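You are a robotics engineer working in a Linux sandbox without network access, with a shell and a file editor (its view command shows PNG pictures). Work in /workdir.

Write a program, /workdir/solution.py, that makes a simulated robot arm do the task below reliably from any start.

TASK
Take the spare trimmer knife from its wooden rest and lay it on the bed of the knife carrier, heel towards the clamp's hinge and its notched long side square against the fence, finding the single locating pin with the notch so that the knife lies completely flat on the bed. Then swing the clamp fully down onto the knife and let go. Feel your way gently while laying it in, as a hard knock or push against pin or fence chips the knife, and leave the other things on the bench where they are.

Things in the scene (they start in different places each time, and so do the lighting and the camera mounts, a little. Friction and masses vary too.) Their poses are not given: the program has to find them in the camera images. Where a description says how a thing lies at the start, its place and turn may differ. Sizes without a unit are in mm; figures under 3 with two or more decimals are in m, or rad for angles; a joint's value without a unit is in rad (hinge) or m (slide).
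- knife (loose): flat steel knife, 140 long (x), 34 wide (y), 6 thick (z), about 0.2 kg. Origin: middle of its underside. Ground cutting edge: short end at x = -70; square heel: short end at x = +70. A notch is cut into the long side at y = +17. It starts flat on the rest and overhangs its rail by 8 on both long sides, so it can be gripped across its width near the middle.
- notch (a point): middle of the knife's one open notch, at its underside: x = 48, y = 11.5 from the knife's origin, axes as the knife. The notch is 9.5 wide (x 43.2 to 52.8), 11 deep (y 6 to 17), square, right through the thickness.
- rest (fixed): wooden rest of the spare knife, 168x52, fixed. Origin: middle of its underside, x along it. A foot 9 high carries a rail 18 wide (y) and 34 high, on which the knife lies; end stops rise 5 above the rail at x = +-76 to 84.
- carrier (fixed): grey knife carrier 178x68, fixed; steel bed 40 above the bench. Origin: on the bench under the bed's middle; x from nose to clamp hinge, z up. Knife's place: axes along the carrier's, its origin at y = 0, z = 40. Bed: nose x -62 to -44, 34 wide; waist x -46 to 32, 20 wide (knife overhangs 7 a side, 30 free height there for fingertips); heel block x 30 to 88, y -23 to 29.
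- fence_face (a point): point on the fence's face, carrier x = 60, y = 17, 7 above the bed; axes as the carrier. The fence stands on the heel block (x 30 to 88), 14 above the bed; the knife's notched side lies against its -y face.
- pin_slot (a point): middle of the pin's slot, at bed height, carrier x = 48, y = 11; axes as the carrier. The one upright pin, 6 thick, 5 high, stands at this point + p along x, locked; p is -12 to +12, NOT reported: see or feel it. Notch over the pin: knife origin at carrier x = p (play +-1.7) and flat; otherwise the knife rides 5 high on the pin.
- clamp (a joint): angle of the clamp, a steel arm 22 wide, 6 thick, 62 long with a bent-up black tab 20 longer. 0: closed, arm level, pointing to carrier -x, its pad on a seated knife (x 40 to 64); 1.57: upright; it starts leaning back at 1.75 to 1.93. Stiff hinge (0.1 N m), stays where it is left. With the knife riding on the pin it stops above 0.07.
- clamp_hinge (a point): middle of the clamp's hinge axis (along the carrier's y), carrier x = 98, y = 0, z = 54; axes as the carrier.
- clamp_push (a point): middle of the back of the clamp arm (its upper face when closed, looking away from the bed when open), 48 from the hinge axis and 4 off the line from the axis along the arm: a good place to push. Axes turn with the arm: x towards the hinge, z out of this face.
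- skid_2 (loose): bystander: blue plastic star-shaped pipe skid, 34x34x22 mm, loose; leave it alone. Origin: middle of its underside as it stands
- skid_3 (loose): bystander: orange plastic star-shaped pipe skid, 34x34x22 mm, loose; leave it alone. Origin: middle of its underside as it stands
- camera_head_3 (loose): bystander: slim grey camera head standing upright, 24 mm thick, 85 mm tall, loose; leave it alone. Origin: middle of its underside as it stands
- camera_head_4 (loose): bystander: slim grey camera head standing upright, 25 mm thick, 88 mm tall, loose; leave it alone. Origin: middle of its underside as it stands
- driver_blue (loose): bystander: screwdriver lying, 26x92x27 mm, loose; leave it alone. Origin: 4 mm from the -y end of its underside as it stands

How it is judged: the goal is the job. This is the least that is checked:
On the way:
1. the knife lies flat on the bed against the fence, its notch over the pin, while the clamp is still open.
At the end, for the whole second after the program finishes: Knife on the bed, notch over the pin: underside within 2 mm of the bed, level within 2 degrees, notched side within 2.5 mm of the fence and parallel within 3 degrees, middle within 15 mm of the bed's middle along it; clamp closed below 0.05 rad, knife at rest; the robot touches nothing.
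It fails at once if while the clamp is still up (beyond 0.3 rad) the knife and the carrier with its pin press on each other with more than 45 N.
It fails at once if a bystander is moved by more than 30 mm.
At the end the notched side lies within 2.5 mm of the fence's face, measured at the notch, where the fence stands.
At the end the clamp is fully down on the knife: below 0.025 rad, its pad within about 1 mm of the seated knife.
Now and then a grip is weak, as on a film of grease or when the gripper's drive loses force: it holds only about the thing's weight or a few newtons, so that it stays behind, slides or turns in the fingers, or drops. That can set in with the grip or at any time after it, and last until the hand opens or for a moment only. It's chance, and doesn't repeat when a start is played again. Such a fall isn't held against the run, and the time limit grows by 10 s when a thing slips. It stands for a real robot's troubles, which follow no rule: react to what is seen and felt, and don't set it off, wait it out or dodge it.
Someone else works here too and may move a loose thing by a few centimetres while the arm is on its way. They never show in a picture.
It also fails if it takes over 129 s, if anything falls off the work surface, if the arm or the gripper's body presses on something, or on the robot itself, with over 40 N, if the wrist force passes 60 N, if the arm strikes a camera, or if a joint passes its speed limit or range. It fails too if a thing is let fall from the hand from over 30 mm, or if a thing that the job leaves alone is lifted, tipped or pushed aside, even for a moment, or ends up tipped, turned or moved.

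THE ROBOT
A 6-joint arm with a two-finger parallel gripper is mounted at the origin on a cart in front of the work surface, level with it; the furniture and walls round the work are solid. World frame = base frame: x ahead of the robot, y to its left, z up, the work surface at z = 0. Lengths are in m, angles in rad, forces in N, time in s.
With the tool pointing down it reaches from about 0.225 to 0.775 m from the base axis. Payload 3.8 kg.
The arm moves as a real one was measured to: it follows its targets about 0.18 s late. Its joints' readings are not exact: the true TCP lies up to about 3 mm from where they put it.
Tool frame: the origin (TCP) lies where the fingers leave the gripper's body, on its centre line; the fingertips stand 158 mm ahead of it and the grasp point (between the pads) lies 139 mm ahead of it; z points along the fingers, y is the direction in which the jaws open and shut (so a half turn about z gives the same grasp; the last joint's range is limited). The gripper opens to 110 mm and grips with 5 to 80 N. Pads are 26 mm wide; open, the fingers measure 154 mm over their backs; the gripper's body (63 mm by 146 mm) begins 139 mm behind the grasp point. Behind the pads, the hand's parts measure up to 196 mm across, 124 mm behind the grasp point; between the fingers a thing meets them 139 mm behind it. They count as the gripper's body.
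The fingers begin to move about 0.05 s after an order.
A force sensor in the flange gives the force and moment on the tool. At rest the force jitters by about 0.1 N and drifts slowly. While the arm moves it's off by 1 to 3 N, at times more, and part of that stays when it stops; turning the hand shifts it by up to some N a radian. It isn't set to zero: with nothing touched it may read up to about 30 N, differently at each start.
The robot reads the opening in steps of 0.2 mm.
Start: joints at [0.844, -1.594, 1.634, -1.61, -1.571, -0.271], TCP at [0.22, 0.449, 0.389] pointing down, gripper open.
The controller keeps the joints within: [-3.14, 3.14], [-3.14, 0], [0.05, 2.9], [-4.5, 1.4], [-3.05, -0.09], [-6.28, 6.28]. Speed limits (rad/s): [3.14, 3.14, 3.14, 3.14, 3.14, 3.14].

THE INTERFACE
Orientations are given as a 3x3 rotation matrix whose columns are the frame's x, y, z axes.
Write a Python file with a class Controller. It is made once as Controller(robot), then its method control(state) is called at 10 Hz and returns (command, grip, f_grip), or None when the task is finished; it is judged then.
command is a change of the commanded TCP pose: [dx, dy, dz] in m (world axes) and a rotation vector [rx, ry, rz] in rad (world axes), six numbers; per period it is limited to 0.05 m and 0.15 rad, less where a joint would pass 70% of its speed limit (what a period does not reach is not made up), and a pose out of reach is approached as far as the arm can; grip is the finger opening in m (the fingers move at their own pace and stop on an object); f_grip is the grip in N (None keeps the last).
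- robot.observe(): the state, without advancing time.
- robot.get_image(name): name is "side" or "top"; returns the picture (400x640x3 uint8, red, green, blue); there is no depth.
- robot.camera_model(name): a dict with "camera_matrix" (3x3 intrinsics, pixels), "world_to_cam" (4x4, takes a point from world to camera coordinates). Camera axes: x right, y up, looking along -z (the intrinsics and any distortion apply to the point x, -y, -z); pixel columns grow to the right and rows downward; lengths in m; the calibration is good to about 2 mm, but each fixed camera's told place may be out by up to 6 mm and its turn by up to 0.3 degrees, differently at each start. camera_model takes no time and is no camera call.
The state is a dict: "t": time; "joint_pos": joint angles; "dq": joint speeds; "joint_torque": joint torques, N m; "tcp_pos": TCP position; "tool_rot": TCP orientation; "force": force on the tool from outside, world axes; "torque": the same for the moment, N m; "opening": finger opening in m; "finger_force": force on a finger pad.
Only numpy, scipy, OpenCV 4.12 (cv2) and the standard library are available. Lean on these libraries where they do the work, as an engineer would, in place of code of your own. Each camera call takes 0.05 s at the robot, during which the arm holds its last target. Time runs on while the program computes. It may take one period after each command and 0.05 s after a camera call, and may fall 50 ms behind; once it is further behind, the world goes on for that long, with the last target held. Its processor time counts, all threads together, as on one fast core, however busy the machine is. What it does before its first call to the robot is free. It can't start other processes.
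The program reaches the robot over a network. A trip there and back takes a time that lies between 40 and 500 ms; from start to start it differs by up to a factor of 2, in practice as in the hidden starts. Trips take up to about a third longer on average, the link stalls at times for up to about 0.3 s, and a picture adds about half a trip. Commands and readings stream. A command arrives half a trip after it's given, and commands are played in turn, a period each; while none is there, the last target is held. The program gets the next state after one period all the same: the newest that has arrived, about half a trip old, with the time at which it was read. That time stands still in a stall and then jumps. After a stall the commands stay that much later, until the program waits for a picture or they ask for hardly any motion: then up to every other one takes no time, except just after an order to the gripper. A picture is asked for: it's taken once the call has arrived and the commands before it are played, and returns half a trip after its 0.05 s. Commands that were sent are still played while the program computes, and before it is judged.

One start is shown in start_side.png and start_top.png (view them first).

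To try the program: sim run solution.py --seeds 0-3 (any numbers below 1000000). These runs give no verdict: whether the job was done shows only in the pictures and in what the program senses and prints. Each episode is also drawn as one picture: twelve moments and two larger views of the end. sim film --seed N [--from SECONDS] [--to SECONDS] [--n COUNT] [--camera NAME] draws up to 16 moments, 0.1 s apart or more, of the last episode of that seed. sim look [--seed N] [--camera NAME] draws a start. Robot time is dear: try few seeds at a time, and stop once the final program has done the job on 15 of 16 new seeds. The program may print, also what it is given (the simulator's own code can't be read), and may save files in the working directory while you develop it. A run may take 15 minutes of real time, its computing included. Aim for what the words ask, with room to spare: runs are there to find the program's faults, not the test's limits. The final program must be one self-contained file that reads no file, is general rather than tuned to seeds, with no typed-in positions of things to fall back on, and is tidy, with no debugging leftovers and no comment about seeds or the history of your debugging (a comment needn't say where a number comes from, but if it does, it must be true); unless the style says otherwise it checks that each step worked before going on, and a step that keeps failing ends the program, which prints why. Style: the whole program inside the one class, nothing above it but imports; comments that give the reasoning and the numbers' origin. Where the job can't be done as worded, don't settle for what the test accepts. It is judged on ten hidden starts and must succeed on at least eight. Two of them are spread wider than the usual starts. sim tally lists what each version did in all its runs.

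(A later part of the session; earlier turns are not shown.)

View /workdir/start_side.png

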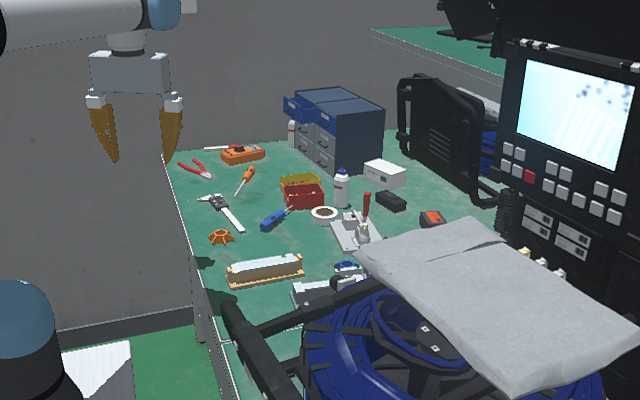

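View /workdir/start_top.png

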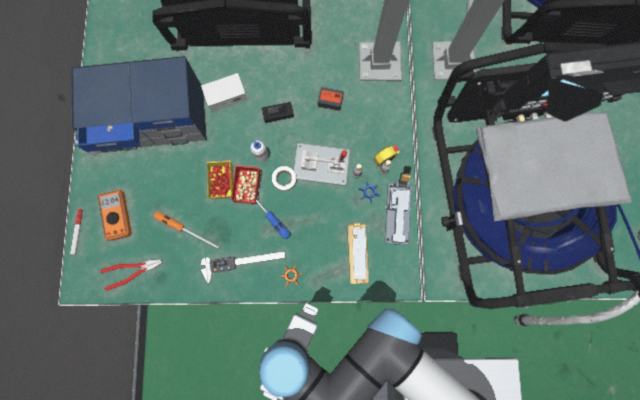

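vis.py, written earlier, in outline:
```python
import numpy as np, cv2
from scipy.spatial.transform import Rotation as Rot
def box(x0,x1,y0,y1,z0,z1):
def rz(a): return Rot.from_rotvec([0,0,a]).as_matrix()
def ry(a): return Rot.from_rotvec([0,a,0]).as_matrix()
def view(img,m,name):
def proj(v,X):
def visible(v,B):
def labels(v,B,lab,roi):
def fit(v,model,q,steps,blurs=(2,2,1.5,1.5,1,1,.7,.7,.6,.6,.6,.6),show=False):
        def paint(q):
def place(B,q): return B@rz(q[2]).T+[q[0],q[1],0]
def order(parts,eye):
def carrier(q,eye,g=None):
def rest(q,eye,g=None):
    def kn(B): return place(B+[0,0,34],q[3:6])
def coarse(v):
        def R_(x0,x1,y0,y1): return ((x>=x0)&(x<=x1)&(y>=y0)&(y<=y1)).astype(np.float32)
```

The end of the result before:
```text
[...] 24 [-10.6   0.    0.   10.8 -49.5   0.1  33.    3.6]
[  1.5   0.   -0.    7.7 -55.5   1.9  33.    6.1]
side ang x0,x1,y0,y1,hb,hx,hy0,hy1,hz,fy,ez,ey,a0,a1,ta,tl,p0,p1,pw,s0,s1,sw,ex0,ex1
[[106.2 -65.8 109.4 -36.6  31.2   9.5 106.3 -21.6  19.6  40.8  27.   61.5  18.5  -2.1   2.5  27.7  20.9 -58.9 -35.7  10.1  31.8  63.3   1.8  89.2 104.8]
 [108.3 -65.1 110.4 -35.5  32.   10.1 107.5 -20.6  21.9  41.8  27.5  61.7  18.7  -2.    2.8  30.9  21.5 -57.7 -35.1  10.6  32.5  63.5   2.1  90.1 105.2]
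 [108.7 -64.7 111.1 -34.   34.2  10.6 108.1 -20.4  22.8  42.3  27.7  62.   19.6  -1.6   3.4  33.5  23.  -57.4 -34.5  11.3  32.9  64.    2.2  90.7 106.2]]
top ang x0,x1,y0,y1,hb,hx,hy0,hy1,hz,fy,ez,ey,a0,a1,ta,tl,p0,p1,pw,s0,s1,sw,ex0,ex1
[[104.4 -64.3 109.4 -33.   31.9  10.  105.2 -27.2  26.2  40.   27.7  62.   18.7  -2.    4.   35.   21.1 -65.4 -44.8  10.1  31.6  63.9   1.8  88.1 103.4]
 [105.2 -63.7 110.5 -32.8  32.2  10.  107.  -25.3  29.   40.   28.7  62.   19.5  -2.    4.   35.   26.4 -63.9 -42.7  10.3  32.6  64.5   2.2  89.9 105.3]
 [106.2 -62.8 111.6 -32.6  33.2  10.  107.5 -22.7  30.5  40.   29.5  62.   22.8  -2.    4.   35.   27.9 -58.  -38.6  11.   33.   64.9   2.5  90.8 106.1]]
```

```bash
cd /workdir; cat > t3.py <<'E'
from vis import *
import pickle
D=pickle.load(open('all.pkl','rb'));d=D[0]
V=[view(d[n][0],d[n+'_m'],n) for n in ('top','side')]
def tri(a,b):
    X=cv2.triangulatePoints(V[0]['P'],V[1]['P'],np.array(a,float),np.array(b,float));X=X[:3,0]/X[3];print(X.round(),proj(V[0],X).round(),a)
T=lambda x,y:(220+x/3.5,100+y/3.5);S=lambda x,y:(170+(x-910)/3.5,150+y/3.5)
tri(T(472,183),S(1618,97));tri(T(835,428),S(1520,415));tri(T(522,247),S(1596,212));tri(T(878,418),S(1555,412))
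cv2.imwrite('pics/m.png',cv2.resize(np.hstack([d['top'][0][:,300:],d['side'][0][:,150:]]),None,fx=2.3,fy=2.3)[...,::-1])
E
python3 t3.py
cat > exp1.py <<'E'
import numpy as np, cv2, pickle, sys
sys.path.insert(0,'/workdir')
from scipy.spatial.transform import Rotation as Rot
class Controller:
    def __init__(s, robot):
        s.r=robot; s.g=None; s.log=[]; s.pics=[]
    def control(s, st):
        s.st=st
        if s.g is None:
            s.p=st['tcp_pos']*1000-[0,0,158]; s.R=st['tool_rot'].copy(); s.grip=.11; s.f=20; s.g=s.main(); s.tag=''
        s.log.append((s.tag,s.p.copy(),st,s.grip))
        try: return next(s.g)
        except StopIteration:
            pickle.dump((s.log,s.pics),open('exp1.pkl','wb')); return None
    def step(s,p,R=None):
        R=s.R if R is None else R
        d=(p-158*R[:,2])-(s.p-158*s.R[:,2]); w=Rot.from_matrix(R@s.R.T).as_rotvec(); s.p=np.array(p,float); s.R=R
        return np.r_[d/1000,w],s.grip,s.f
    def move(s,p,yaw=None,v=200):
        p=np.array(p,float);p0=s.p.copy();R0=s.R
        R=R0 if yaw is None else Rot.from_rotvec([0,0,yaw]).as_matrix()@np.diag([-1.,1,-1])
        w=Rot.from_matrix(R@R0.T).as_rotvec()
        n=int(max(np.linalg.norm(p-p0)/v,np.linalg.norm(w)/.7)*10)+3
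        for i in range(1,n+1):
            u=.5-.5*np.cos(np.pi*i/n); yield s.step(p0+u*(p-p0),Rot.from_rotvec(u*w).as_matrix()@R0)
    def wait(s,n):
        for _ in range(n): yield s.step(s.p)
    def pic(s):
        s.pics.append((s.st,{n:s.r.get_image(n) for n in ('top','side')},{n:s.r.camera_model(n) for n in ('top','side')}))
    def touch(s,d,v,F,mx):
        d=np.array(d,float);f0=s.st['force'].copy();p0=s.p.copy()
        for i in range(int(mx/v*10)):
            yield s.step(s.p+d*v/10)
            if -(s.st['force']-f0)@d>F: break
        yield from s.wait(12)
    def main(s):
        rz=lambda a:Rot.from_rotvec([0,0,a]).as_matrix()
        a=np.radians(-17);C=lambda *x:rz(a)@x+[408,221.5,0]
        b=np.radians(9.5);K=lambda *x:rz(b)@x+[490,349,0]
        s.grip=0
        yield from s.move(C(-10,0,150),a); yield from s.wait(10); s.pic()
        yield from s.move(C(0,0,50),a); yield from s.wait(10); s.pic()
        s.tag='z';yield from s.touch([0,0,-1],2,3,20); s.pic()
        s.tag='';yield from s.move(C(0,0,50)); yield from s.move(C(0,-32,50)); yield from s.move(C(0,-32,33)); yield from s.wait(10)
        s.tag='y';yield from s.touch(rz(a)[:,1],3,3,25)
        s.tag='';yield from s.move(C(0,-32,33));yield from s.move(C(0,-32,90)); s.grip=.062
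        yield from s.move(K(0,0,90),b); yield from s.wait(10); s.pic()
        s.tag='down';yield from s.move(K(0,0,26),v=50);yield from s.wait(10); s.pic()
        s.tag='grip';s.grip=0.02;s.f=25;yield from s.wait(20); s.pic()
        s.tag='lift';yield from s.move(K(0,0,70),v=50);yield from s.wait(10); s.pic()
        s.tag='carry';yield from s.move(C(-12,-5,70),a,v=100);yield from s.wait(10); s.pic()
        yield from s.move(C(-12,-5,43),a,v=50);yield from s.wait(10); s.pic()
        s.tag='ky';yield from s.touch(rz(a)[:,1],2,3,12); s.pic()
        s.tag='';yield from s.move(s.p-rz(a)[:,1]*3);yield from s.wait(10)
        s.tag='kz';yield from s.touch([0,0,-1],2,7,14); s.pic()
        s.tag='kx';yield from s.touch(rz(a)[:,0],3,12,24); s.pic()
E
sim run exp1.py --seeds 0; ls pics
```

```text
[703. 320. 146.] [354. 154.] (354.8571428571429, 152.28571428571428)
[516.  48. 119.] [458. 224.] (458.57142857142856, 222.28571428571428)
[667. 277.  90.] [369. 172.] (369.1428571428571, 170.57142857142856)
[522.  20. 137.] [471. 221.] (470.8571428571429, 219.42857142857144)
seed 0: ran (71.33 s, 0.06 s of it while the program computed)
  peaks (forces smoothed over 0.04 s; joint_speed as a share of its limit): {'wrist_N': 35.73, 'joint_speed': 0.17}
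seed 0 drawn, picture: /workdir/pics/film_3_0.png
1 run
film_3_0.png
look_1.png
m.png
m2.png
part_0_0.png
z0.png
z1.png
```

View /workdir/pics/film_3_0.png

```bash
cd /workdir; python3 -c "import matplotlib" ; cat > t4.py <<'E'
import pickle,numpy as np,cv2
from vis import *
np.set_printoptions(precision=2,suppress=True,linewidth=200)
log,pics=pickle.load(open('exp1.pkl','rb'))
R=rz(np.radians(-17));last=None
for tag,p,st,g in log:
    if tag!=last: f0=st['force'];t0=st['torque'];k=0
    last=tag;k+=1
    if tag and (tag not in('down','carry','kx') or k%3==0):
        tip=st['tcp_pos']*1000+158*st['tool_rot'][:,2]
        print(tag,'%.2f'%st['t'],(p-[408,221.5,0])@R,(tip-[408,221.5,0])@R,(st['force']-f0)@R,(st['torque']-t0)@R,'%.1f %.1f'%(st['opening']*1000,st['finger_force']))
a=[np.vstack([p[1]['side'][130:330,200:400],p[1]['top'][130:330,280:480]]) for p in pics]
cv2.imwrite('pics/m.png',cv2.resize(np.vstack([np.hstack(a[:6]),np.hstack(a[6:12])]),None,fx=1.65,fy=1.65,interpolation=cv2.INTER_CUBIC)[...,::-1])
E
python3 t4.py | cut -c1-150 | awk 'NR%2==0'
```

View /workdir/pics/m.png

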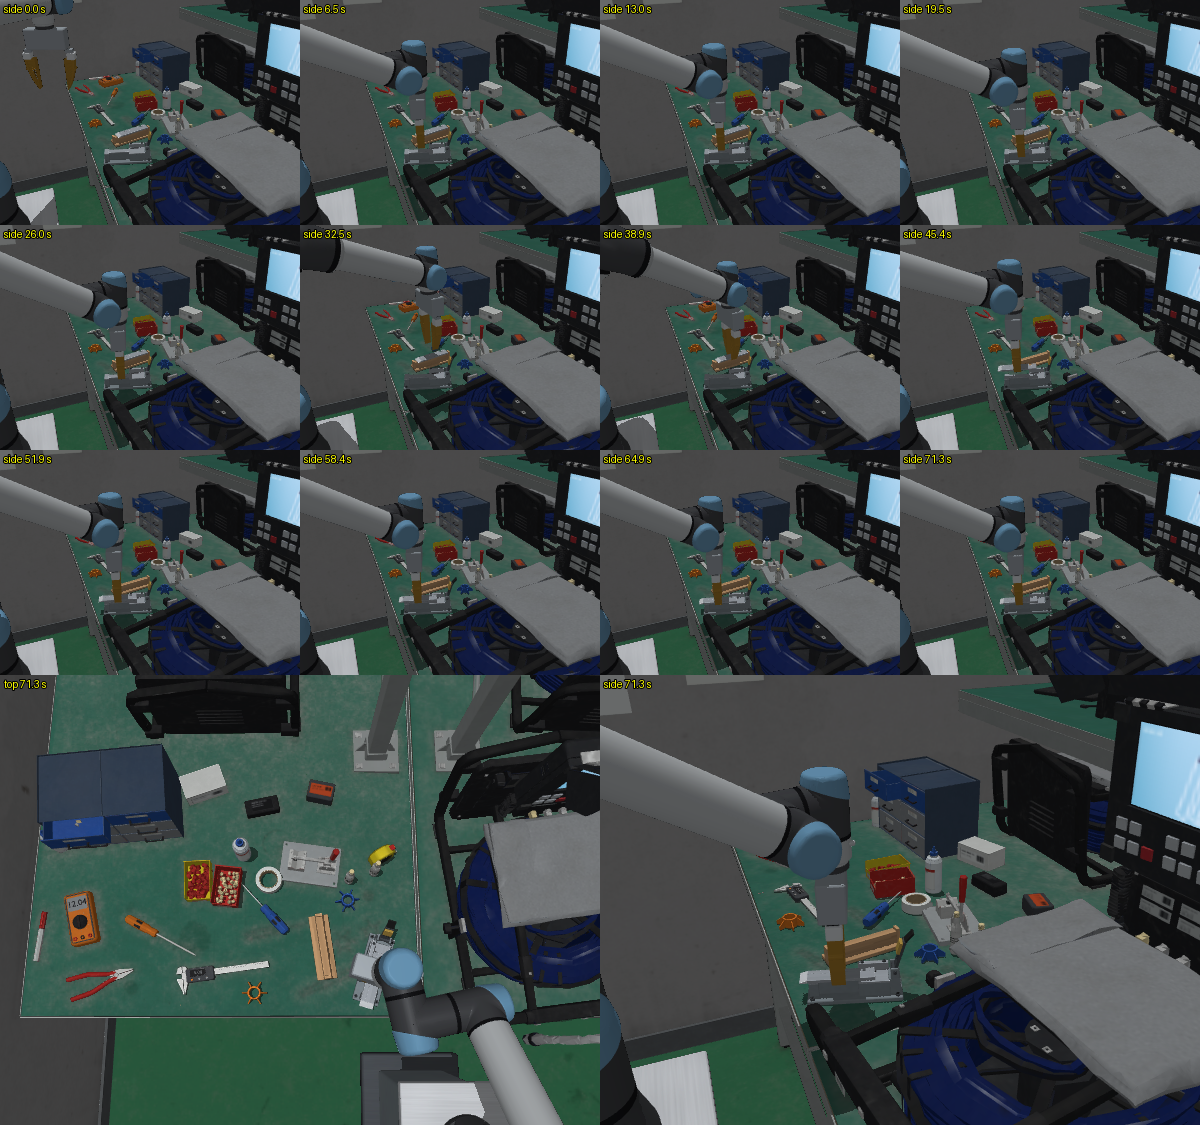

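```text
z 7.63 [ 0.   0.  49.6] [-0.  0. 50.] [ 0.05 -0.06  0.11] [ 0.01 -0.01  0.  ] 0.5 0.0
z 7.91 [ 0.   0.  49.2] [-0.   -0.   49.99] [-0.01 -0.06 -0.08] [ 0.03 -0.    0.01] 0.5 0.0
z 8.08 [ 0.   0.  48.8] [ 0.01  0.   49.85] [0.16 0.17 0.03] [-0.01 -0.01  0.  ] 0.5 0.0
z 8.31 [ 0.   0.  48.4] [-0.   -0.   49.45] [-0.17 -0.2   0.38] [0.02 0.01 0.  ] 0.5 0.0
z 8.49 [ 0.  0. 48.] [ 0.    0.   49.15] [ 0.06 -0.18  0.23] [-0.01 -0.02 -0.01] 0.5 0.0
z 8.69 [ 0.   0.  47.6] [ 0.    0.   48.78] [-0.21 -0.21  0.32] [-0.01 -0.01  0.01] 0.5 0.0
z 8.87 [ 0.   0.  47.2] [-0.    0.   48.47] [-0.18 -0.12  0.12] [ 0.02 -0.01  0.01] 0.5 0.0
z 9.10 [ 0.   0.  46.8] [ 0.    0.   48.05] [-0.34 -0.3   0.2 ] [-0.   -0.   -0.02] 0.5 0.0
z 9.29 [ 0.   0.  46.4] [-0.    0.01 47.67] [ 0.04 -0.33  0.27] [-0.    0.01  0.  ] 0.5 0.0
z 9.45 [ 0.  0. 46.] [ 0.   -0.   47.23] [-0.17 -0.27  0.22] [-0.01  0.02  0.  ] 0.5 0.0
z 9.70 [ 0.   0.  45.6] [ 0.   0.  46.7] [-0.03 -0.6   0.26] [ 0.   -0.03 -0.  ] 0.5 0.0
z 9.83 [ 0.   0.  45.2] [ 0.    0.   46.46] [ 0.03 -0.6   0.41] [-0.01 -0.   -0.  ] 0.5 0.0
z 10.08 [ 0.   0.  44.8] [-0.    0.   45.99] [-0.09 -0.26  0.36] [-0.02  0.   -0.  ] 0.5 0.0
z 10.31 [ 0.   0.  44.4] [-0.    0.   45.53] [ 0.13 -0.63  0.23] [-0.01  0.    0.01] 0.5 0.0
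z 10.49 [ 0.  0. 44.] [-0.   -0.   45.17] [-0.02 -0.41  0.21] [ 0.   -0.02 -0.  ] 0.5 0.0
z 10.67 [ 0.   0.  43.6] [-0.    0.   44.82] [ 0.23 -0.22  0.55] [-0.   -0.02  0.  ] 0.5 0.0
z 10.83 [ 0.   0.  43.2] [-0.01  0.   44.49] [-0.12 -0.32  0.52] [-0.01 -0.01  0.01] 0.5 0.0
z 11.11 [ 0.   0.  42.8] [ 0.    0.   43.97] [-0.26 -0.33  0.08] [ 0.   -0.03 -0.01] 0.5 0.0
z 11.29 [ 0.   0.  42.4] [ 0.  -0.  43.6] [-0.42 -0.49 -0.1 ] [-0. -0.  0.] 0.5 0.0
z 11.50 [ 0.  0. 42.] [ 0.    0.01 43.21] [-0.4  -0.22 -0.29] [-0.   -0.01  0.01] 0.5 0.0
z 11.69 [ 0.   0.  41.6] [-0.   -0.01 42.81] [-0.35 -0.32  0.3 ] [ 0.   -0.01  0.01] 0.5 0.0
z 11.90 [ 0.   0.  41.2] [ 0.01  0.01 42.4 ] [ 0.28 -0.17 -0.07] [ 0.02 -0.03 -0.01] 0.5 0.0
z 12.10 [ 0.   0.  40.8] [ 0. -0. 42.] [ 0.11 -0.31 -0.19] [-0.02 -0.02  0.  ] 0.5 0.0
z 12.28 [ 0.   0.  40.4] [-0.    0.   41.64] [-0.08 -0.12 -0.01] [-0.01 -0.03  0.01] 0.5 0.0
z 12.50 [ 0.  0. 40.] [-0.   0.  41.2] [0.11 0.07 0.28] [ 0.01 -0.01 -0.01] 0.5 0.0
z 12.71 [ 0.   0.  39.6] [ 0.   0.  40.8] [0.07 0.02 0.21] [ 0.01 -0.01  0.01] 0.5 0.0
z 12.88 [ 0.   0.  39.2] [-0.   -0.   40.42] [0.01 0.08 0.35] [ 0.   -0.01  0.  ] 0.5 0.0
z 13.10 [ 0.   0.  38.8] [-0.01  0.   39.88] [0.22 0.04 0.11] [ 0.02 -0.01  0.01] 0.5 0.0
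z 13.28 [ 0.   0.  38.4] [-0.01  0.01 39.52] [ 0.06 -0.31 -0.03] [ 0.01 -0.03  0.01] 0.5 0.0
z 13.50 [ 0.  0. 38.] [-0.01  0.   39.08] [-0.37 -0.23  0.29] [ 0.01  0.01 -0.01] 0.5 0.0
z 13.69 [ 0.   0.  37.6] [ 0.    0.   38.71] [-0.08 -0.11  0.41] [-0.01 -0.01  0.01] 0.5 0.0
z 13.91 [ 0.   0.  37.2] [-0.   -0.   38.27] [-0.24 -0.19  0.52] [-0.    0.01  0.  ] 0.5 0.0
z 14.07 [ 0.   0.  36.8] [ 0.01  0.   37.97] [-0.45 -0.04  0.89] [-0.01  0.05 -0.02] 0.5 0.3
z 14.29 [ 0.   0.  36.4] [ 0.07  0.04 37.72] [-1.25 -0.47  3.71] [-0.19  0.32  0.01] 0.5 1.7
z 14.51 [ 0.   0.  36.4] [ 0.14  0.09 37.46] [-2.44 -1.46  7.98] [-0.46  0.74 -0.  ] 0.5 3.7
z 14.71 [ 0.   0.  36.4] [ 0.22  0.13 37.24] [-3.69 -2.49 11.72] [-0.77  1.19 -0.01] 0.5 5.8
z 14.89 [ 0.   0.  36.4] [ 0.26  0.16 37.09] [-4.73 -3.18 14.89] [-0.97  1.53  0.01] 0.5 7.2
z 15.08 [ 0.   0.  36.4] [ 0.28  0.16 37.08] [-5.08 -3.14 15.23] [-1.03  1.59  0.  ] 0.5 7.5
z 15.30 [ 0.   0.  36.4] [ 0.27  0.17 37.07] [-4.83 -3.32 15.23] [-1.03  1.62  0.03] 0.5 7.5
z 15.49 [ 0.   0.  36.4] [ 0.27  0.16 37.06] [-4.92 -3.34 15.18] [-1.04  1.6  -0.  ] 0.5 7.5
y 18.98 [  0.  -31.4  33. ] [  0.   -32.    33.01] [-0.2  -0.28 -0.17] [-0.    0.   -0.01] 0.5 0.0
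y 19.21 [  0.  -30.8  33. ] [  0. -32.  33.] [-0.04 -0.18 -0.3 ] [-0.    0.02 -0.01] 0.5 0.0
y 19.41 [  0.  -30.2  33. ] [ -0.02 -31.85  33.  ] [-0.16 -0.2  -0.16] [-0.02  0.01  0.01] 0.5 0.0
y 19.55 [  0.  -29.6  33. ] [  0.   -31.52  33.01] [ 0.03 -0.07 -0.37] [ 0.01  0.   -0.02] 0.5 0.0
y 19.80 [  0. -29.  33.] [ -0.01 -30.8   33.  ] [-0.1   0.22 -0.02] [-0.   -0.   -0.01] 0.5 0.0
y 20.00 [  0.  -28.4  33. ] [ -0.01 -30.2   32.99] [-0.05  0.01 -0.1 ] [-0.    0.02 -0.  ] 0.5 0.0
y 20.17 [  0.  -27.8  33. ] [  0.   -29.69  33.01] [-0.11 -0.06 -0.09] [ 0.01  0.01 -0.01] 0.5 0.0
y 20.38 [  0.  -27.2  33. ] [  0.   -29.05  33.01] [ 0.05 -0.35 -0.35] [-0.02  0.02  0.  ] 0.5 0.0
y 20.61 [  0.  -26.6  33. ] [ -0.   -28.38  33.01] [ 0.32 -0.16 -0.47] [ 0.    0.01 -0.01] 0.5 0.0
y 20.77 [  0. -26.  33.] [ -0.01 -27.88  33.  ] [-0.01 -0.3  -0.42] [ 0.01 -0.    0.  ] 0.5 0.0
y 20.94 [  0.  -25.4  33. ] [  0.   -27.37  33.01] [-0.11 -0.55 -0.58] [0.01 0.02 0.01] 0.5 0.0
y 21.21 [  0.  -24.8  33. ] [ -0.   -26.58  33.  ] [-0.19 -0.39 -0.2 ] [ 0.    0.01 -0.01] 0.5 0.0
y 21.37 [  0.  -24.2  33. ] [ -0.   -26.1   33.01] [-0.31 -0.16 -0.08] [0.   0.01 0.  ] 0.5 0.0
y 21.61 [  0.  -23.6  33. ] [ -0.   -25.37  33.01] [-0.18 -0.08 -0.77] [ 0.01  0.   -0.01] 0.5 0.0
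y 21.75 [  0. -23.  33.] [ -0.   -24.95  33.  ] [-0.23  0.4  -0.77] [ 0.    0.01 -0.01] 0.5 0.0
y 22.01 [  0.  -22.4  33. ] [ -0.   -24.18  33.  ] [-0.2  -0.02 -0.36] [ 0.    0.01 -0.01] 0.5 0.0
y 22.15 [  0.  -21.8  33. ] [ -0.01 -23.74  33.  ] [-0.33 -0.16 -0.67] [ 0.01  0.02 -0.01] 0.5 0.0
y 22.40 [  0.  -21.2  33. ] [ -0.01 -23.    33.  ] [-0.32 -0.04 -0.45] [ 0.01  0.02 -0.01] 0.5 0.0
y 22.58 [  0.  -20.6  33. ] [ -0.01 -22.54  33.  ] [-0.05 -0.17 -0.52] [ 0.01  0.01 -0.01] 0.5 0.0
y 22.75 [  0. -20.  33.] [ -0.   -22.21  33.  ] [ 0.07 -0.17 -0.74] [-0.  0. -0.] 0.5 0.0
y 22.92 [  0.  -19.4  33. ] [  0.   -21.75  33.  ] [-0.07 -0.12 -0.35] [-0.    0.02  0.  ] 0.5 0.0
y 23.18 [  0.  -18.8  33. ] [ -0.01 -20.97  33.  ] [-0.29 -0.48 -0.57] [-0.    0.02 -0.  ] 0.5 0.0
y 23.35 [  0.  -18.2  33. ] [ -0.   -20.45  33.  ] [-0.09 -0.16 -0.5 ] [ 0.    0.02 -0.01] 0.5 0.0
y 23.57 [  0.  -17.6  33. ] [ -0.   -19.78  33.  ] [ 0.03 -0.37 -0.45] [-0.01  0.03 -0.  ] 0.5 0.0
y 23.81 [  0. -17.  33.] [  0.   -19.08  33.  ] [-0.07 -0.5  -0.53] [-0.01  0.01  0.  ] 0.5 0.0
y 23.97 [  0.  -16.4  33. ] [ -0.   -18.6   33.01] [-0.2  -0.41 -0.8 ] [ 0.01  0.02 -0.02] 0.5 0.0
y 24.06 [  0.  -15.8  33. ] [  0.   -18.33  33.  ] [-0.06 -0.48 -1.08] [-0.01 -0.   -0.01] 0.5 0.0
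y 24.38 [  0.  -15.2  33. ] [  0.   -17.35  33.01] [ 0.13 -0.77 -0.51] [-0.02 -0.    0.  ] 0.5 0.0
y 24.59 [  0.  -14.6  33. ] [ -0.   -16.79  33.  ] [-0.02 -0.22  0.01] [-0.01  0.02 -0.01] 0.5 0.0
y 24.79 [  0. -14.  33.] [ -0.   -16.27  33.  ] [-0.57 -0.49 -0.34] [-0.01  0.03 -0.01] 0.5 0.0
y 24.97 [  0.  -13.4  33. ] [ -0.   -15.75  33.  ] [-0.47 -0.29 -0.36] [ 0.    0.02 -0.01] 0.5 0.0
y 25.21 [  0.  -12.8  33. ] [ -0.01 -15.02  33.  ] [-0.17 -0.32 -0.46] [ 0.    0.01 -0.  ] 0.5 0.0
y 25.40 [  0.  -12.2  33. ] [ -0.01 -14.45  33.  ] [ 0.01 -0.51 -0.54] [-0.01  0.02 -0.  ] 0.5 0.0
y 25.61 [  0.  -11.6  33. ] [ -0.   -13.83  33.  ] [ 0.13 -0.46 -0.43] [-0.03  0.02 -0.01] 0.5 0.0
y 25.77 [  0. -11.  33.] [  0.   -13.36  33.  ] [-0.03 -0.76  0.09] [-0.13  0.03 -0.  ] 0.5 0.2
y 25.96 [  0.  -10.4  33. ] [ -0.   -13.04  32.95] [-0.19 -3.31  0.27] [-0.89  0.    0.  ] 0.5 1.2
y 26.21 [  0.  -10.4  33. ] [  0.   -12.72  32.85] [-0.35 -7.11  1.05] [-2.18  0.12 -0.01] 0.5 3.1
y 26.41 [  0.  -10.4  33. ] [  0.01 -12.49  32.8 ] [ -0.82 -10.49   2.01] [-3.31  0.23 -0.01] 0.5 4.9
y 26.58 [  0.  -10.4  33. ] [  0.02 -12.3   32.74] [ -1.43 -13.63   3.24] [-4.34  0.37 -0.01] 0.5 6.5
y 26.80 [  0.  -10.4  33. ] [  0.03 -12.18  32.71] [ -1.58 -16.17   4.17] [-5.11  0.49 -0.02] 0.4 7.8
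y 26.92 [  0.  -10.4  33. ] [  0.04 -12.17  32.71] [ -1.61 -16.29   4.32] [-5.19  0.5   0.02] 0.4 7.9
y 27.20 [  0.  -10.4  33. ] [  0.03 -12.17  32.7 ] [ -1.7  -16.53   4.42] [-5.21  0.51 -0.01] 0.4 7.9
down 32.13 [ 41.14 145.9   67.89] [ 41.17 145.93  89.5 ] [-0.16 -0.16  0.33] [-0.03  0.02 -0.  ] 61.9 0.0
down 32.73 [ 41.14 145.9   32.11] [ 41.19 145.96  68.63] [0.03 0.36 0.44] [0.01 0.01 0.  ] 61.9 0.0
down 33.34 [ 41.14 145.9   26.  ] [ 41.13 145.9   33.05] [ 0.35 -0.08  0.27] [-0.02  0.01  0.01] 61.9 0.0
down 33.95 [ 41.14 145.9   26.  ] [ 41.13 145.9   26.02] [-0.23 -0.06  0.28] [-0.03  0.03  0.01] 61.9 0.0
grip 35.48 [ 41.14 145.9   26.  ] [ 41.13 145.91  26.  ] [-0.16  0.07 -0.14] [0.01 0.01 0.01] 61.9 0.0
grip 35.68 [ 41.14 145.9   26.  ] [ 41.14 145.91  26.01] [ 0.06 -0.18 -0.15] [0.   0.02 0.02] 61.9 0.0
grip 35.85 [ 41.14 145.9   26.  ] [ 41.14 145.91  26.01] [-0.14 -0.07  0.06] [-0.    0.01  0.02] 31.5 25.0
grip 36.12 [ 41.14 145.9   26.  ] [ 41.13 145.9   26.  ] [-0.09 -0.15  0.2 ] [0.   0.02 0.01] 31.5 25.0
grip 36.30 [ 41.14 145.9   26.  ] [ 41.14 145.91  26.01] [-0.11 -0.05  0.18] [0.01 0.01 0.  ] 31.5 25.0
grip 36.47 [ 41.14 145.9   26.  ] [ 41.14 145.91  26.01] [ 0.03 -0.11  0.18] [-0.02  0.    0.  ] 31.5 25.0
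grip 36.61 [ 41.14 145.9   26.  ] [ 41.13 145.9   26.  ] [-0.07 -0.15  0.07] [0.01 0.01 0.01] 31.5 25.0
grip 36.91 [ 41.14 145.9   26.  ] [ 41.13 145.91  26.  ] [ 0.07 -0.07  0.1 ] [0.02 0.03 0.02] 31.5 25.0
grip 37.10 [ 41.14 145.9   26.  ] [ 41.13 145.91  26.01] [ 0.18 -0.18  0.3 ] [ 0.01  0.03 -0.  ] 31.5 25.0
grip 37.30 [ 41.14 145.9   26.  ] [ 41.13 145.91  26.  ] [ 0.04 -0.2   0.19] [0.01 0.02 0.01] 31.5 25.0
lift 38.76 [ 41.14 145.9   29.49] [ 41.13 145.91  26.  ] [ 0.26 -0.23  0.15] [0.   0.01 0.01] 31.5 25.0
lift 38.95 [ 41.14 145.9   38.86] [ 41.14 145.91  26.  ] [ 0.16 -0.01 -0.02] [0.   0.01 0.  ] 31.5 25.0
lift 39.16 [ 41.14 145.9   51.13] [ 41.01 145.81  26.31] [-0.05  0.25 -1.97] [0.01 0.01 0.01] 31.5 25.0
lift 39.34 [ 41.14 145.9   62.41] [ 40.98 145.77  28.91] [-0.24  0.69 -2.43] [0.04 0.04 0.01] 31.5 25.0
lift 39.51 [ 41.14 145.9   69.11] [ 41.   145.79  35.3 ] [-0.41  0.16 -2.97] [ 0.02  0.01 -0.01] 31.5 25.0
lift 39.76 [ 41.14 145.9   70.  ] [ 41.06 145.84  49.4 ] [ 0.01 -0.65 -2.25] [0.01 0.01 0.01] 31.5 25.0
lift 39.88 [ 41.14 145.9   70.  ] [ 41.08 145.86  56.62] [ 0.59 -0.22 -2.37] [ 0.03 -0.    0.01] 31.5 25.0
lift 40.16 [ 41.14 145.9   70.  ] [ 41.1  145.88  67.55] [-0.02  0.1  -2.29] [ 0.01 -0.   -0.01] 31.5 25.0
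lift 40.31 [ 41.14 145.9   70.  ] [ 41.07 145.85  69.35] [ 0.11  0.15 -2.53] [ 0.    0.01 -0.  ] 31.5 25.0
lift 40.54 [ 41.14 145.9   70.  ] [ 41.04 145.83  69.8 ] [ 0.02  0.15 -2.3 ] [ 0.01 -0.   -0.01] 31.5 25.0
carry 42.17 [ 37.58 135.79  70.  ] [ 41.04 145.82  69.83] [ 0.02 -0.11  0.26] [ 0.01 -0.01  0.01] 31.5 25.0
carry 42.82 [14.57 70.45 70.  ] [ 36.35 132.42  69.84] [ 1.47  0.93 -0.08] [ 0.08 -0.04  0.  ] 31.5 25.0
carry 43.36 [-8.44  5.11 70.  ] [17.66 78.79 70.04] [ 0.74 -1.11  0.47] [-0.03 -0.04 -0.  ] 31.5 25.0
carry 44.02 [-12.  -5.  70.] [-7.85  6.7  69.99] [ 1.61 -4.09  0.53] [-0.18 -0.08 -0.01] 31.5 25.0
carry 44.62 [-12.  -5.  70.] [-12.1   -5.03  69.88] [ 1.9  -4.11  0.45] [-0.12 -0.12 -0.01] 31.5 25.0
carry 46.44 [-12.    -5.    51.33] [-12.1   -5.05  69.59] [ 1.82 -3.76  0.08] [-0.12 -0.1  -0.  ] 31.5 25.0
carry 47.04 [-12.  -5.  43.] [-12.1   -5.05  50.08] [ 1.95 -4.25  0.46] [-0.12 -0.1  -0.01] 31.5 25.0
carry 47.65 [-12.  -5.  43.] [-12.12  -5.06  42.9 ] [ 1.81 -4.24  0.73] [-0.15 -0.12  0.01] 31.5 25.0
ky 49.27 [-12.   -4.6  43. ] [-12.12  -5.06  42.88] [ 0.07 -0.07 -0.19] [-0.02 -0.01  0.01] 31.5 25.0
ky 49.45 [-12.   -4.2  43. ] [-12.12  -5.07  42.87] [ 0.1  -0.06  0.08] [-0.01 -0.02 -0.01] 31.5 25.0
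ky 49.64 [-12.   -3.8  43. ] [-12.13  -4.94  42.88] [ 0.18 -0.19 -0.34] [-0.01 -0.02 -0.  ] 31.5 25.0
ky 49.85 [-12.   -3.4  43. ] [-12.13  -4.6   42.88] [ 0.4  -0.13 -0.19] [-0.01 -0.   -0.01] 31.5 25.0
ky 50.08 [-12.  -3.  43.] [-12.12  -4.16  42.87] [ 0.54 -0.13 -0.39] [-0.01 -0.01  0.01] 31.5 25.0
ky 50.27 [-12.   -2.6  43. ] [-12.12  -3.77  42.88] [ 0.41 -0.2  -0.17] [-0.02 -0.01  0.01] 31.5 25.0
ky 50.45 [-12.   -2.2  43. ] [-12.12  -3.39  42.88] [ 0.53  0.01 -0.41] [-0.   -0.02  0.  ] 31.5 25.0
ky 50.62 [-12.   -1.8  43. ] [-12.12  -3.06  42.88] [ 0.13  0.11 -0.26] [ 0.01 -0.01 -0.01] 31.5 25.0
ky 50.86 [-12.   -1.4  43. ] [-12.12  -2.6   42.88] [ 0.1  -0.16 -0.37] [-0.01  0.   -0.  ] 31.5 25.0
ky 51.00 [-12.  -1.  43.] [-12.11  -2.31  42.89] [ 0.3  -0.22 -0.37] [-0.01  0.   -0.01] 31.5 25.0
ky 51.20 [-12.   -0.6  43. ] [-12.12  -1.93  42.88] [ 0.26 -0.39 -0.52] [-0.02 -0.01 -0.  ] 31.5 25.0
ky 51.42 [-12.   -0.2  43. ] [-12.12  -1.47  42.88] [ 0.04 -0.07 -0.57] [-0.01  0.   -0.01] 31.5 25.0
ky 51.67 [-12.    0.2  43. ] [-12.12  -1.    42.88] [ 0.3  -0.09 -0.44] [-0.02 -0.    0.01] 31.5 25.0
ky 51.83 [-12.    0.6  43. ] [-12.12  -0.72  42.88] [ 0.29 -0.35 -0.44] [-0.01 -0.01 -0.  ] 31.5 25.0
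ky 52.07 [-12.   1.  43.] [-12.12  -0.14  42.88] [ 0.27 -0.28 -0.69] [-0.02 -0.   -0.  ] 31.5 25.0
ky 52.23 [-12.    1.4  43. ] [-12.11   0.16  42.88] [ 0.08 -0.16 -1.07] [-0.02 -0.    0.01] 31.5 25.0
ky 52.39 [-12.    1.8  43. ] [-12.12   0.48  42.87] [ 0.15 -0.87 -0.86] [-0.1   0.02 -0.02] 31.5 25.0
ky 52.57 [-12.    2.2  43. ] [-12.14   0.69  42.84] [-0.01 -2.05 -0.76] [-0.5   0.08 -0.09] 31.5 25.0
ky 52.85 [-12.    2.4  43. ] [-12.18   0.97  42.75] [ 0.06 -4.03 -0.49] [-1.21  0.16 -0.2 ] 31.5 25.0
ky 53.06 [-12.    2.4  43. ] [-12.21   1.14  42.68] [-0.3  -5.49 -0.1 ] [-1.75  0.25 -0.29] 31.5 25.0
ky 53.23 [-12.    2.4  43. ] [-12.27   1.36  42.63] [-0.77 -6.33 -0.06] [-2.02  0.35 -0.3 ] 31.5 25.0
ky 53.48 [-12.    2.4  43. ] [-12.29   1.48  42.58] [-1.16 -6.95  0.21] [-2.28  0.42 -0.34] 31.5 25.0
ky 53.64 [-12.    2.4  43. ] [-12.29   1.48  42.59] [-1.05 -7.29  0.02] [-2.28  0.41 -0.34] 31.5 25.0
ky 53.83 [-12.    2.4  43. ] [-12.29   1.48  42.59] [-0.92 -7.29  0.06] [-2.32  0.42 -0.33] 31.5 25.0
kz 56.62 [-12.   -0.6  42.8] [-12.11  -0.66  42.88] [0. 0. 0.] [0. 0. 0.] 31.5 25.0
kz 56.83 [-12.   -0.6  42.4] [-12.12  -0.67  42.88] [-0.07 -0.28  0.22] [-0.    0.01 -0.  ] 31.5 25.0
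kz 57.02 [-12.   -0.6  42. ] [-12.12  -0.66  42.86] [-0.24  0.06  0.15] [ 0.01  0.01 -0.  ] 31.5 25.0
kz 57.20 [-12.   -0.6  41.6] [-12.12  -0.66  42.64] [-0.13 -0.06  0.31] [0.   0.03 0.  ] 31.5 25.0
kz 57.39 [-12.   -0.6  41.2] [-12.12  -0.67  42.29] [-0.3  -0.09  0.19] [-0.    0.02  0.01] 31.5 25.0
kz 57.62 [-12.   -0.6  40.8] [-12.12  -0.66  41.85] [-0.14 -0.19  0.14] [-0.    0.01  0.02] 31.5 25.0
kz 57.83 [-12.   -0.6  40.4] [-12.12  -0.66  41.43] [-0.15  0.02  0.53] [0.   0.02 0.01] 31.5 25.0
kz 57.92 [-12.   -0.6  40. ] [-12.12  -0.67  41.24] [-0.2   0.12  0.39] [0.   0.   0.02] 31.5 25.0
kz 58.16 [-12.   -0.6  39.6] [-12.12  -0.66  40.78] [-0.2   0.2   0.59] [0.03 0.03 0.  ] 31.5 25.0
kz 58.41 [-12.   -0.6  39.2] [-12.13  -0.66  40.28] [-0.06  0.25  0.62] [-0.01  0.03  0.  ] 31.5 25.0
kz 58.60 [-12.   -0.6  38.8] [-12.13  -0.66  39.92] [-0.23  0.46  0.66] [0.02 0.   0.01] 31.5 25.0
kz 58.83 [-12.   -0.6  38.4] [-12.13  -0.66  39.48] [-0.29  0.58  0.51] [ 0.03 -0.    0.01] 31.5 25.0
kz 58.92 [-12.   -0.6  38. ] [-12.12  -0.66  39.28] [-0.33  0.64  0.34] [0.03 0.03 0.02] 31.5 25.0
kz 59.19 [-12.   -0.6  37.6] [-12.12  -0.67  38.75] [-0.26  0.4   0.68] [0.01 0.02 0.02] 31.5 25.0
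kz 59.42 [-12.   -0.6  37.2] [-12.12  -0.67  38.29] [-0.18  0.38  0.38] [ 0.    0.01 -0.01] 31.5 25.0
kz 59.57 [-12.   -0.6  36.8] [-12.12  -0.67  38.  ] [0.01 0.43 0.32] [0.02 0.01 0.01] 31.5 25.0
kz 59.81 [-12.   -0.6  36.4] [-12.12  -0.66  37.52] [-0.24  0.07  0.3 ] [0.01 0.   0.01] 31.5 25.0
kz 60.02 [-12.   -0.6  36. ] [-12.12  -0.66  37.14] [0.17 0.23 0.11] [ 0.01 -0.01  0.02] 31.5 25.0
kz 60.23 [-12.   -0.6  35.6] [-12.12  -0.66  36.74] [-0.13  0.47  0.47] [0.01 0.02 0.01] 31.5 25.0
kz 60.43 [-12.   -0.6  35.2] [-12.12  -0.66  36.34] [-0.08  0.29  0.43] [0.01 0.01 0.02] 31.5 25.0
kz 60.63 [-12.   -0.6  34.8] [-12.13  -0.66  35.93] [0.1  0.2  0.51] [0.01 0.02 0.  ] 31.5 25.0
kz 60.79 [-12.   -0.6  34.4] [-12.13  -0.66  35.61] [0.22 0.08 0.47] [ 0.    0.01 -0.  ] 31.5 25.0
kz 60.98 [-12.   -0.6  34. ] [-12.13  -0.67  35.23] [ 0.53 -0.03  0.91] [-0.    0.    0.01] 31.5 25.0
kz 61.23 [-12.   -0.6  33.6] [-12.12  -0.66  34.75] [ 0.27 -0.23  0.54] [-0.    0.    0.02] 31.5 25.0
kz 61.40 [-12.   -0.6  33.2] [-12.13  -0.67  34.4 ] [-0.11  0.15  0.93] [0.   0.02 0.01] 31.5 25.0
kz 61.57 [-12.   -0.6  32.8] [-12.12  -0.66  34.07] [-0.28  0.16  0.39] [0.01 0.03 0.  ] 31.5 25.0
kz 61.83 [-12.   -0.6  32.4] [-12.13  -0.67  33.55] [-0.1   0.31  0.3 ] [ 0. -0.  0.] 31.5 25.0
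kz 62.02 [-12.   -0.6  32. ] [-12.13  -0.66  33.17] [0.01 0.4  0.49] [0.01 0.01 0.01] 31.5 25.0
kz 62.20 [-12.   -0.6  31.6] [-12.12  -0.67  32.8 ] [-0.17  0.37  0.52] [ 0.01  0.02 -0.01] 31.5 25.0
kz 62.42 [-12.   -0.6  31.2] [-12.12  -0.66  32.35] [-0.57  0.13  0.76] [0.03 0.01 0.01] 31.5 25.0
kz 62.58 [-12.   -0.6  30.8] [-12.13  -0.67  32.03] [-0.3  -0.    0.69] [-0.    0.04  0.02] 31.5 25.0
kz 62.79 [-12.   -0.6  30.4] [-11.93  -0.55  31.88] [-1.53 -0.79  7.28] [-0.25  0.44 -0.01] 31.5 25.0
kz 63.02 [-12.   -0.6  30.4] [-11.68  -0.4   31.78] [-2.9  -1.34 13.47] [-0.48  0.82 -0.  ] 31.5 25.0
kz 63.20 [-12.   -0.6  30.4] [-11.48  -0.28  31.69] [-3.73 -2.03 18.83] [-0.7   1.15  0.02] 31.5 25.0
kz 63.40 [-12.   -0.6  30.4] [-11.34  -0.21  31.5 ] [-4.36 -2.34 21.85] [-0.9   1.39  0.01] 31.5 25.0
kz 63.58 [-12.   -0.6  30.4] [-11.33  -0.21  31.44] [-4.82 -2.79 22.54] [-0.99  1.47  0.01] 31.5 25.0
kz 63.83 [-12.   -0.6  30.4] [-11.32  -0.21  31.43] [-4.58 -2.73 22.39] [-0.96  1.43  0.02] 31.5 25.0
kz 64.00 [-12.   -0.6  30.4] [-11.33  -0.21  31.42] [-4.58 -2.93 22.34] [-0.97  1.43  0.01] 31.5 25.0
kx 65.90 [-10.2  -0.6  30.4] [-11.15  -0.14  31.43] [ 0.5   0.75 -0.62] [ 0.27 -0.05  0.02] 31.5 25.0
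kx 66.53 [-8.4 -0.6 30.4] [-9.78  0.05 31.36] [-2.57  2.14 -0.08] [0.74 0.97 0.03] 31.5 25.0
kx 67.08 [-6.6 -0.6 30.4] [-9.13  0.05 31.01] [-9.63  2.19  1.77] [0.66 3.31 0.01] 31.5 25.0
kx 67.72 [-6.  -0.6 30.4] [-8.28  0.03 30.64] [-17.46   1.39   3.69] [0.52 5.86 0.05] 31.5 25.0
kx 68.29 [-6.  -0.6 30.4] [-8.04  0.03 30.55] [-20.04   1.16   5.81] [0.35 6.73 0.03] 31.5 25.0
Traceback (most recent call last):
  File "<string>", line 1, in <module>
    import matplotlib
ModuleNotFoundError: No module named 'matplotlib'
```

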